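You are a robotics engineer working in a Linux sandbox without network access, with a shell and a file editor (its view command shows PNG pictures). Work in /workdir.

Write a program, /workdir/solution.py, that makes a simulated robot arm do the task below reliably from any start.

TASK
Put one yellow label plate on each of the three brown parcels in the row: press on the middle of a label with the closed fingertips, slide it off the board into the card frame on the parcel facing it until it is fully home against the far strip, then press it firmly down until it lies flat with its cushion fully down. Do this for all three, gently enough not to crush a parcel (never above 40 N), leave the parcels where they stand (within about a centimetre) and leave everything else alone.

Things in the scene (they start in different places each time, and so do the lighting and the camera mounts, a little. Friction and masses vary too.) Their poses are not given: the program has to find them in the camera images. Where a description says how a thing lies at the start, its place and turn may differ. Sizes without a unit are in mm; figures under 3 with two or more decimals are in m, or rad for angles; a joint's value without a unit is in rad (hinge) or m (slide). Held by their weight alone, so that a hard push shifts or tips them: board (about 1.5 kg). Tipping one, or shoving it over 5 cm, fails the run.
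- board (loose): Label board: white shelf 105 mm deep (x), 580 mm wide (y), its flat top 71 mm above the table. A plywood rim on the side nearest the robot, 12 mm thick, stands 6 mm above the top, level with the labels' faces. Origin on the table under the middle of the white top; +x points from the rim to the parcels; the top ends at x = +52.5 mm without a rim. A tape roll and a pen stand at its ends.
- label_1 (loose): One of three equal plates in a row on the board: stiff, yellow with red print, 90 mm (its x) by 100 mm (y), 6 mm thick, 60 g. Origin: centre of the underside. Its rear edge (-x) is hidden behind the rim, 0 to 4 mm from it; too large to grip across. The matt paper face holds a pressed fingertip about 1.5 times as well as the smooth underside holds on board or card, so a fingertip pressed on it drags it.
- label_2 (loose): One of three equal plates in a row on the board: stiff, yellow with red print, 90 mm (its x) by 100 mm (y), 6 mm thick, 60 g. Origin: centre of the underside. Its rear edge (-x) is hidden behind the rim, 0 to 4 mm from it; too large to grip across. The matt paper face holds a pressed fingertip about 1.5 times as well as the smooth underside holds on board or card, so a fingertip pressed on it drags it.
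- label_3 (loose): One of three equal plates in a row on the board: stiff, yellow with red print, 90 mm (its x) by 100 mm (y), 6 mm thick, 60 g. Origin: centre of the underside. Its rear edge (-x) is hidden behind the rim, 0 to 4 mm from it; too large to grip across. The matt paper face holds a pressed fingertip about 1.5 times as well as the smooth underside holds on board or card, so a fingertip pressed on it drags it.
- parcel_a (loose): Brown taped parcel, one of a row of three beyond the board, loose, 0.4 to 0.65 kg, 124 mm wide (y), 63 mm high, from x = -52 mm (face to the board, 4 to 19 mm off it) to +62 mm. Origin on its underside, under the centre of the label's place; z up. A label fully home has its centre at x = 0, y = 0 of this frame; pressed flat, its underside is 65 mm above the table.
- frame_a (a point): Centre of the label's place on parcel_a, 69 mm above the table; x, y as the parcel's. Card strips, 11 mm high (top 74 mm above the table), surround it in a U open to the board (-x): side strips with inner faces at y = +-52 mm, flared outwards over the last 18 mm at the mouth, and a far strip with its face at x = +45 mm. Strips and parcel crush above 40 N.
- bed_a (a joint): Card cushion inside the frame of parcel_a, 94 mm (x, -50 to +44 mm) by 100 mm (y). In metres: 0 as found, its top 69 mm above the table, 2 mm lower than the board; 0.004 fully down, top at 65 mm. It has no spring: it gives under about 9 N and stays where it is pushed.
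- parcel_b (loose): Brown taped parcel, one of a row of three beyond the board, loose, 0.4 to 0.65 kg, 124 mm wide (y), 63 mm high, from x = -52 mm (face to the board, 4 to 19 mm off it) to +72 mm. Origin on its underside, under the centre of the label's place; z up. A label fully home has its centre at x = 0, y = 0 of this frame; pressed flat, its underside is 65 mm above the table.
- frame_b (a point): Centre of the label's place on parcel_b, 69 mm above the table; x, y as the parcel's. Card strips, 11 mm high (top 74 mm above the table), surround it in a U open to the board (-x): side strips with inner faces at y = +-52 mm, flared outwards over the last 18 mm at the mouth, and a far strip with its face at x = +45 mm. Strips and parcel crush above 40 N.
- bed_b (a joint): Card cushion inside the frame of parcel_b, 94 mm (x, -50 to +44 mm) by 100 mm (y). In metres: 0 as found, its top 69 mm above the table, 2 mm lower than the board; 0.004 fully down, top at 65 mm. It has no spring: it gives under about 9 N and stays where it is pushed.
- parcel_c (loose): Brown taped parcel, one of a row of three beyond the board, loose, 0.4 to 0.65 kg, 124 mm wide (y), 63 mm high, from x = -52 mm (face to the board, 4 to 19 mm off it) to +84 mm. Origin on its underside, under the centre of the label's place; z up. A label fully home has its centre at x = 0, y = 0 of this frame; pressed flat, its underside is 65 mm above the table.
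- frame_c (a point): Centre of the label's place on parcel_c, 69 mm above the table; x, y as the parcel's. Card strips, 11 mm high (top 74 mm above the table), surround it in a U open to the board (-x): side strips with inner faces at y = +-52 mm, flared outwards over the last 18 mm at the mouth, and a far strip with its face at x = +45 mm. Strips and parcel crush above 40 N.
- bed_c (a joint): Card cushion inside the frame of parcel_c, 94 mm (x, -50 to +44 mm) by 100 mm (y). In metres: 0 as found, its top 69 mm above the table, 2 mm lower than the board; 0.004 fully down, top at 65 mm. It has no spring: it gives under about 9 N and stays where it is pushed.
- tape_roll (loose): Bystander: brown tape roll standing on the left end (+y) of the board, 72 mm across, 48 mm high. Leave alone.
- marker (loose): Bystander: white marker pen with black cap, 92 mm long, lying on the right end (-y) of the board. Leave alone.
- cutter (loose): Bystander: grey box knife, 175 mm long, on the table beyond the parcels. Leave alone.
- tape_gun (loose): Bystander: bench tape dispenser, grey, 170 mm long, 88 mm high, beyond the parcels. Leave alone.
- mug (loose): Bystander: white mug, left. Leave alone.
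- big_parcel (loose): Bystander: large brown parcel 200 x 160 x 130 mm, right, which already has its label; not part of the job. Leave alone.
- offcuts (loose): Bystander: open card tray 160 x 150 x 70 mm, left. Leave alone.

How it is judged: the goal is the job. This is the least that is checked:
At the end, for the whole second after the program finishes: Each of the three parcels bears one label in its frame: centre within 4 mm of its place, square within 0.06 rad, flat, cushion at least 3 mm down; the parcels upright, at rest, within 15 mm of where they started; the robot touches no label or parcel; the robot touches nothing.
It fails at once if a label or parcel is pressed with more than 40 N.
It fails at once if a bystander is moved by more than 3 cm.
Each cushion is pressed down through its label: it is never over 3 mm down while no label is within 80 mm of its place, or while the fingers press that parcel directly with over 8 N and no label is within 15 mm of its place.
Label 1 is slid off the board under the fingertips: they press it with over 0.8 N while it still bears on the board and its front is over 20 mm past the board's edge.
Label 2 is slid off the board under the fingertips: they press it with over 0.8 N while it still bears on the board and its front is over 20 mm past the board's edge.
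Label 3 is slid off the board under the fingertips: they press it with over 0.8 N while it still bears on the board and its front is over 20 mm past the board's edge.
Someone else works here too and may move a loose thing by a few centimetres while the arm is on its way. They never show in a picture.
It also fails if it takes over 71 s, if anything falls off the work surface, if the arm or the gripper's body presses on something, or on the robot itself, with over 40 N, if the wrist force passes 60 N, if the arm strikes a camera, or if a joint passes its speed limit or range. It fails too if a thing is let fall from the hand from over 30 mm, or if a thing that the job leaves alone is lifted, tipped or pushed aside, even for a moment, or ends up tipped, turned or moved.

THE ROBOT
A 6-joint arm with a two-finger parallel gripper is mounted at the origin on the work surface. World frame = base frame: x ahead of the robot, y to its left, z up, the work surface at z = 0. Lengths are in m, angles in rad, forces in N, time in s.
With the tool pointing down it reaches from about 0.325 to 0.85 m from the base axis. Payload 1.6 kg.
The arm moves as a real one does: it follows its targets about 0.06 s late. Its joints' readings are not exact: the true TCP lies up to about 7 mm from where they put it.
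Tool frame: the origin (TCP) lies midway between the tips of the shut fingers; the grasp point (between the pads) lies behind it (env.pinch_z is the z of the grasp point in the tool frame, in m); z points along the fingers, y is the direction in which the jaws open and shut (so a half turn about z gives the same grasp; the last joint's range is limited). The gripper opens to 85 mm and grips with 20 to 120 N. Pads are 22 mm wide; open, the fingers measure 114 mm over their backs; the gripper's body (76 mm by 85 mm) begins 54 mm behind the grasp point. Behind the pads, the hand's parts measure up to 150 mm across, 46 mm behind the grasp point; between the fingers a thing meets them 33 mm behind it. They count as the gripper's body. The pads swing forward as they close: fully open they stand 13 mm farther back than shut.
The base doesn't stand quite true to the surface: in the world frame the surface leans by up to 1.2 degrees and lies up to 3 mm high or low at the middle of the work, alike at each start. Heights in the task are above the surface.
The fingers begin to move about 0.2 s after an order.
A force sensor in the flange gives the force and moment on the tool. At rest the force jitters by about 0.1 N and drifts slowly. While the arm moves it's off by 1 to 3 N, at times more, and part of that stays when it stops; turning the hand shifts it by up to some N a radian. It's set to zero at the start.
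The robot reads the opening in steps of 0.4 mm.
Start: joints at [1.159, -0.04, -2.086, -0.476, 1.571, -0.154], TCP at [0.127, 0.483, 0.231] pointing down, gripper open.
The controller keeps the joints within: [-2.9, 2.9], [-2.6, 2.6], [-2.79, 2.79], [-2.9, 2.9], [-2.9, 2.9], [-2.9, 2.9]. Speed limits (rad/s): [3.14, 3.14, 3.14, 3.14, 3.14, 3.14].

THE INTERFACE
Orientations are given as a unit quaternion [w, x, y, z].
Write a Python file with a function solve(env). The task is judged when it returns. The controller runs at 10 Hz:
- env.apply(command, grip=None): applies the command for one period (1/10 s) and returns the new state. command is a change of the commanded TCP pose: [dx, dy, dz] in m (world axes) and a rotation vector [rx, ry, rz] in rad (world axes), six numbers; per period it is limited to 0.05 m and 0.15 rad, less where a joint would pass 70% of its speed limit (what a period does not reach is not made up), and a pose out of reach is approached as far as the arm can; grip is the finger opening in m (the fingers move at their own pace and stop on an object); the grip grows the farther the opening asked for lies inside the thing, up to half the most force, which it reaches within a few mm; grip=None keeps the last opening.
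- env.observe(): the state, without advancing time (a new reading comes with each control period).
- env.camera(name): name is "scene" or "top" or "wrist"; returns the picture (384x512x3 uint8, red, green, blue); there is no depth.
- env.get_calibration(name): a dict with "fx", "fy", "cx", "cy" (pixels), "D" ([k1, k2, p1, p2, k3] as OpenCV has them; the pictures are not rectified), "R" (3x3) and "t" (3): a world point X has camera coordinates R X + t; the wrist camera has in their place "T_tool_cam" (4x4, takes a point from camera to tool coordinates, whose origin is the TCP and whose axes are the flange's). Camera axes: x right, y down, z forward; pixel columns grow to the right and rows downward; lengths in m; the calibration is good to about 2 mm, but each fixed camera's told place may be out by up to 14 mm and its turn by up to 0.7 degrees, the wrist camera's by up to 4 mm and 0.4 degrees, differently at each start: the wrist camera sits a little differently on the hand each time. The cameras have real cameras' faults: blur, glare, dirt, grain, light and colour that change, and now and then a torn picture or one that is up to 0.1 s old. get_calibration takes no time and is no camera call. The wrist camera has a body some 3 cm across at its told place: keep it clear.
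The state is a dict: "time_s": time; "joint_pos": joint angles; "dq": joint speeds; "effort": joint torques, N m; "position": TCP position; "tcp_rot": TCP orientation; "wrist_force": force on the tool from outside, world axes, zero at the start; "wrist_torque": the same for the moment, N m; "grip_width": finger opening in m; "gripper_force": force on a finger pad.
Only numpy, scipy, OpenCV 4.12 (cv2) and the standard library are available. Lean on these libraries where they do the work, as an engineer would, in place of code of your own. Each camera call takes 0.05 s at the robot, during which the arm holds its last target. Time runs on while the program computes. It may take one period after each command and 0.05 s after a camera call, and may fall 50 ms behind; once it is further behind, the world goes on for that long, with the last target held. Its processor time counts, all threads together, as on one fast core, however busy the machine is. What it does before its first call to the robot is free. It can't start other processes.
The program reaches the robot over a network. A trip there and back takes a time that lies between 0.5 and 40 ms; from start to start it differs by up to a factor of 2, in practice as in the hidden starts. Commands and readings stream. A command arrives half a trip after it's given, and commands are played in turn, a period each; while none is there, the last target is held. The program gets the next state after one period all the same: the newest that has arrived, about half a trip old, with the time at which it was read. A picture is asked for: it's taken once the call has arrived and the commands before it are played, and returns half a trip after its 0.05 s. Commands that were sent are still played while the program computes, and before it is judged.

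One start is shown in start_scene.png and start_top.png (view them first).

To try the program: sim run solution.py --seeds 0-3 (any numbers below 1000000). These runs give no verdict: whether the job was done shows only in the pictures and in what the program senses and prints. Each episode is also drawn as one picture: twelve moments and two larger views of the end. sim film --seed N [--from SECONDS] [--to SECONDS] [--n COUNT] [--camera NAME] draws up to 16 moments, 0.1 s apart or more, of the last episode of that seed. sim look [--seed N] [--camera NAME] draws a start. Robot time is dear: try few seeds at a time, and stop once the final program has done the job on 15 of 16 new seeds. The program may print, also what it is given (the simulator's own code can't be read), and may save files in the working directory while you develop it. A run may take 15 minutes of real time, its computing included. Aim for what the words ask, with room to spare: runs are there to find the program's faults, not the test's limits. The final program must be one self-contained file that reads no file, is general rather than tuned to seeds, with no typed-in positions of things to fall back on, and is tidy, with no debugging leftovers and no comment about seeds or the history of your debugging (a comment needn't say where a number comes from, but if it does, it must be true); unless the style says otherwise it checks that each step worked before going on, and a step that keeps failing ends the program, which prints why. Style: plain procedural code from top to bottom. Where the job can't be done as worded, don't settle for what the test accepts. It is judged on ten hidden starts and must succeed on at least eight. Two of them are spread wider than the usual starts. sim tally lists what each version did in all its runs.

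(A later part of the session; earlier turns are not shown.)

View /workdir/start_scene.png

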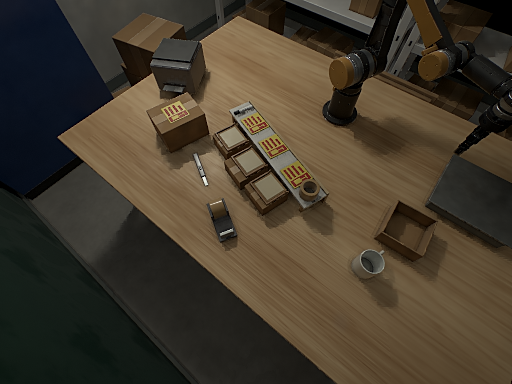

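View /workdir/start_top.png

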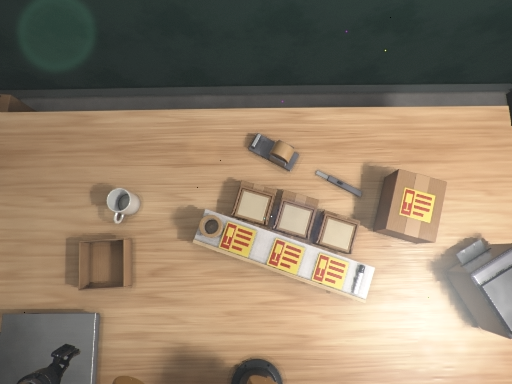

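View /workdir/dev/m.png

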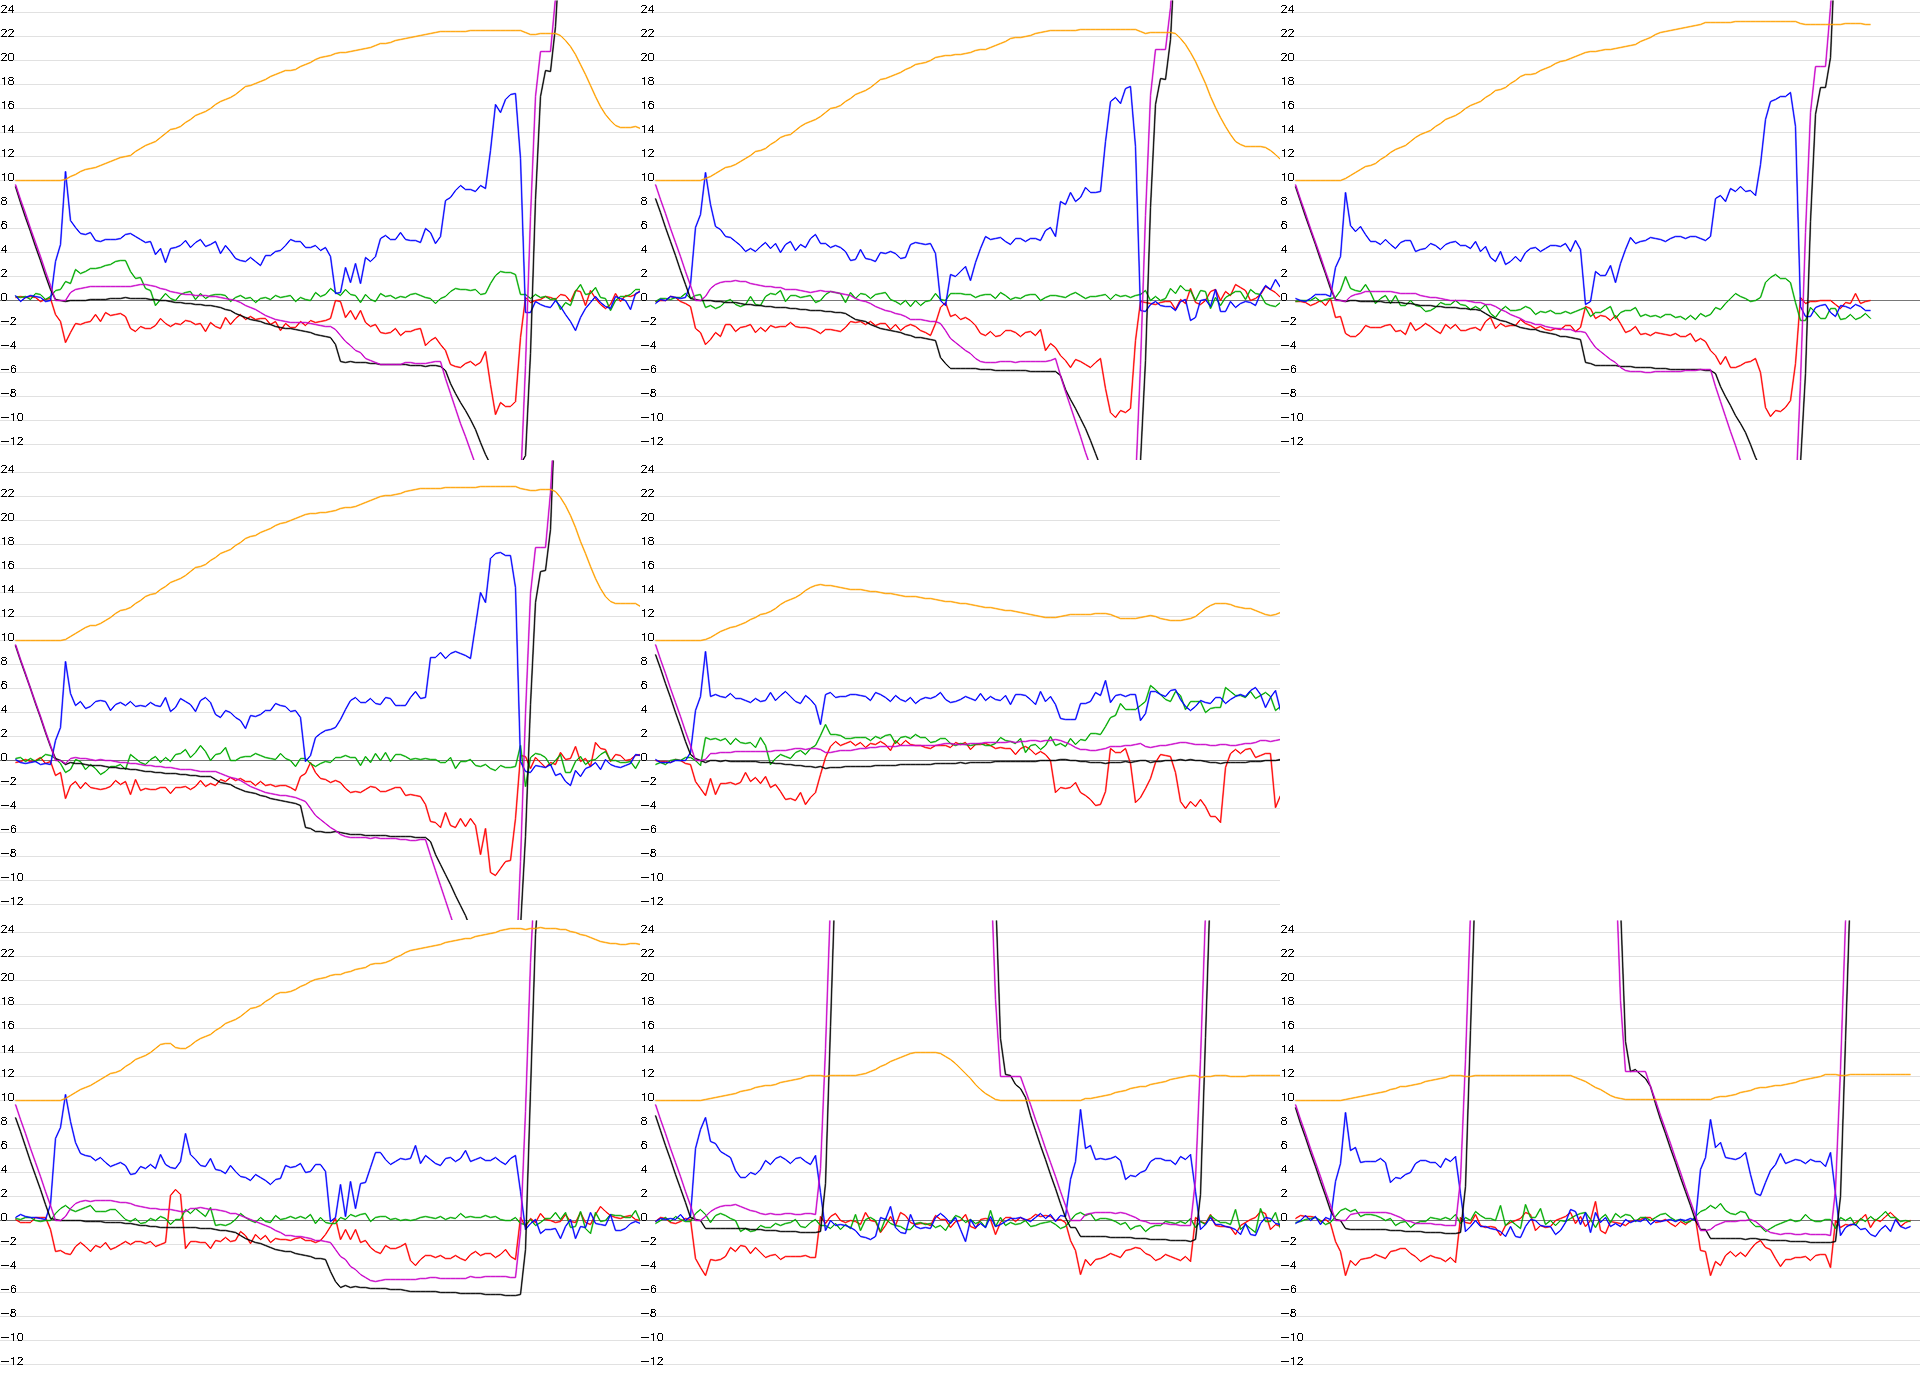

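```bash
cd /workdir; cat > dev/exp_tail.py <<'E'

def solve(env):
    global DRAG_FORCE
    np.set_printoptions(suppress=True, precision=1, linewidth=220)
    labels=locate_row(env); frames=survey_row(env,labels); l,f=labels[2],frames[2]
    survey_pair(env,l,f,VIEWPOINTS[0]); tare=touch_label(env,l,f); home=offset(l,x=.004)
    def go(sh):
        a=relative(l,tool_pose(env)); drag(env,tare,sh,FAST); l[:]+=sh; look_closely(env,l,f.copy()); return (relative(l,tool_pose(env))-a)[[0,3]]*1e3
    for N,p,r in [(5,0,r) for r in (0,10,16,22,28,40)]+[(8,0,r) for r in (40,28,22,16,10,0)]+[(8,20,r) for r in (0,10,16,22,28,40)]+[(8,-20,22),(8,-20,10)]:
        DRAG_FORCE=N; square_tool(env,np.array([p/1e3,r/1e3,1]))
        sh=home-l; sh[2]=0; sh[3]=home[3]-tool_pose(env)[3]; go(sh)
        a=go(offset(home,x=.012,yaw=-.04)-home); b=go(offset(home,x=.012,yaw=.04)-home)
        print(N,p,r,a,b,relative(l,tool_pose(env))*1e3)
E
cat solution.py dev/exp_tail.py > dev/exp.py; sim run dev/exp.py --seeds 0
```

```text
seed 0: ran (53.9 s, 0.22 s of it while the program computed)
  peaks (forces smoothed over 0.04 s; joint_speed as a share of its limit): {'wrist_N': 18.17, 'joint_speed': 0.41}
  printed:
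    5 0 0 [-0.9 42.4] [ 0.  -3.8] [-0.2 -1.4  1.6 44.9]
    5 0 10 [-0.8 46.7] [-0.  -2.2] [-1.  -1.   1.6 84.4]
    5 0 16 [-0.4 37.3] [ 0.  -4.5] [ -1.4  -0.8   1.6 113.9]
    5 0 22 [-0.2 24.8] [ -0.2 -19.5] [ -1.9  -0.7   1.6 118. ]
    5 0 28 [-0.2 16.9] [ -0.5 -33.9] [ -2.7  -0.7   1.6 100.8]
    5 0 40 [-0.2  6.6] [ -0.7 -42.8] [-3.7 -0.7  1.7 67.7]
    8 0 40 [-0.2  6.3] [ -0.3 -30.5] [-4.2 -0.7  1.7 50.9]
    8 0 28 [-0.2 11.4] [ -0.2 -22.2] [-4.5 -0.7  1.7 42. ]
    8 0 22 [-0.3 19.5] [ -0. -10.] [-4.7 -0.7  1.7 50. ]
    8 0 16 [-0.4 26. ] [ 0. -5.] [-5.  -0.7  1.7 70.2]
    8 0 10 [-0.6 33.5] [ 0.  -3.9] [-5.5 -0.6  1.6 95.9]
    8 0 0 [-0.9 44.1] [ 0.  -4.8] [ -6.1  -0.5   1.6 120.3]
    8 20 0 [-0.5 36.1] [ 0.  -7.4] [ -6.2  -0.6   1.7 134.9]
    8 20 10 [-0.3 25.4] [ 0.  -9.8] [ -6.3  -0.7   1.7 142.6]
    8 20 16 [-0.2 17.2] [  0.  -15.9] [ -6.4  -0.6   1.7 142.6]
    8 20 22 [-0.1 11.4] [ -0.1 -20.4] [ -6.5  -0.6   1.7 138.6]
    8 20 28 [-0.1  8.3] [ -0.1 -25.8] [ -6.7  -0.6   1.7 128.1]
    8 20 40 [-0.1  3.7] [ -0.3 -30.6] [ -7.   -0.4   1.7 110.1]
    8 -20 22 [-0.2 26.4] [ -0.  -25.9] [ -7.7  -1.1   1.6 107.8]
    8 -20 10 [-0.4 41.6] [  0.  -12.5] [ -7.9  -1.1   1.5 130.9]
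seed 0 drawn, picture: /workdir/pics/film_25_0.png
1 run
```

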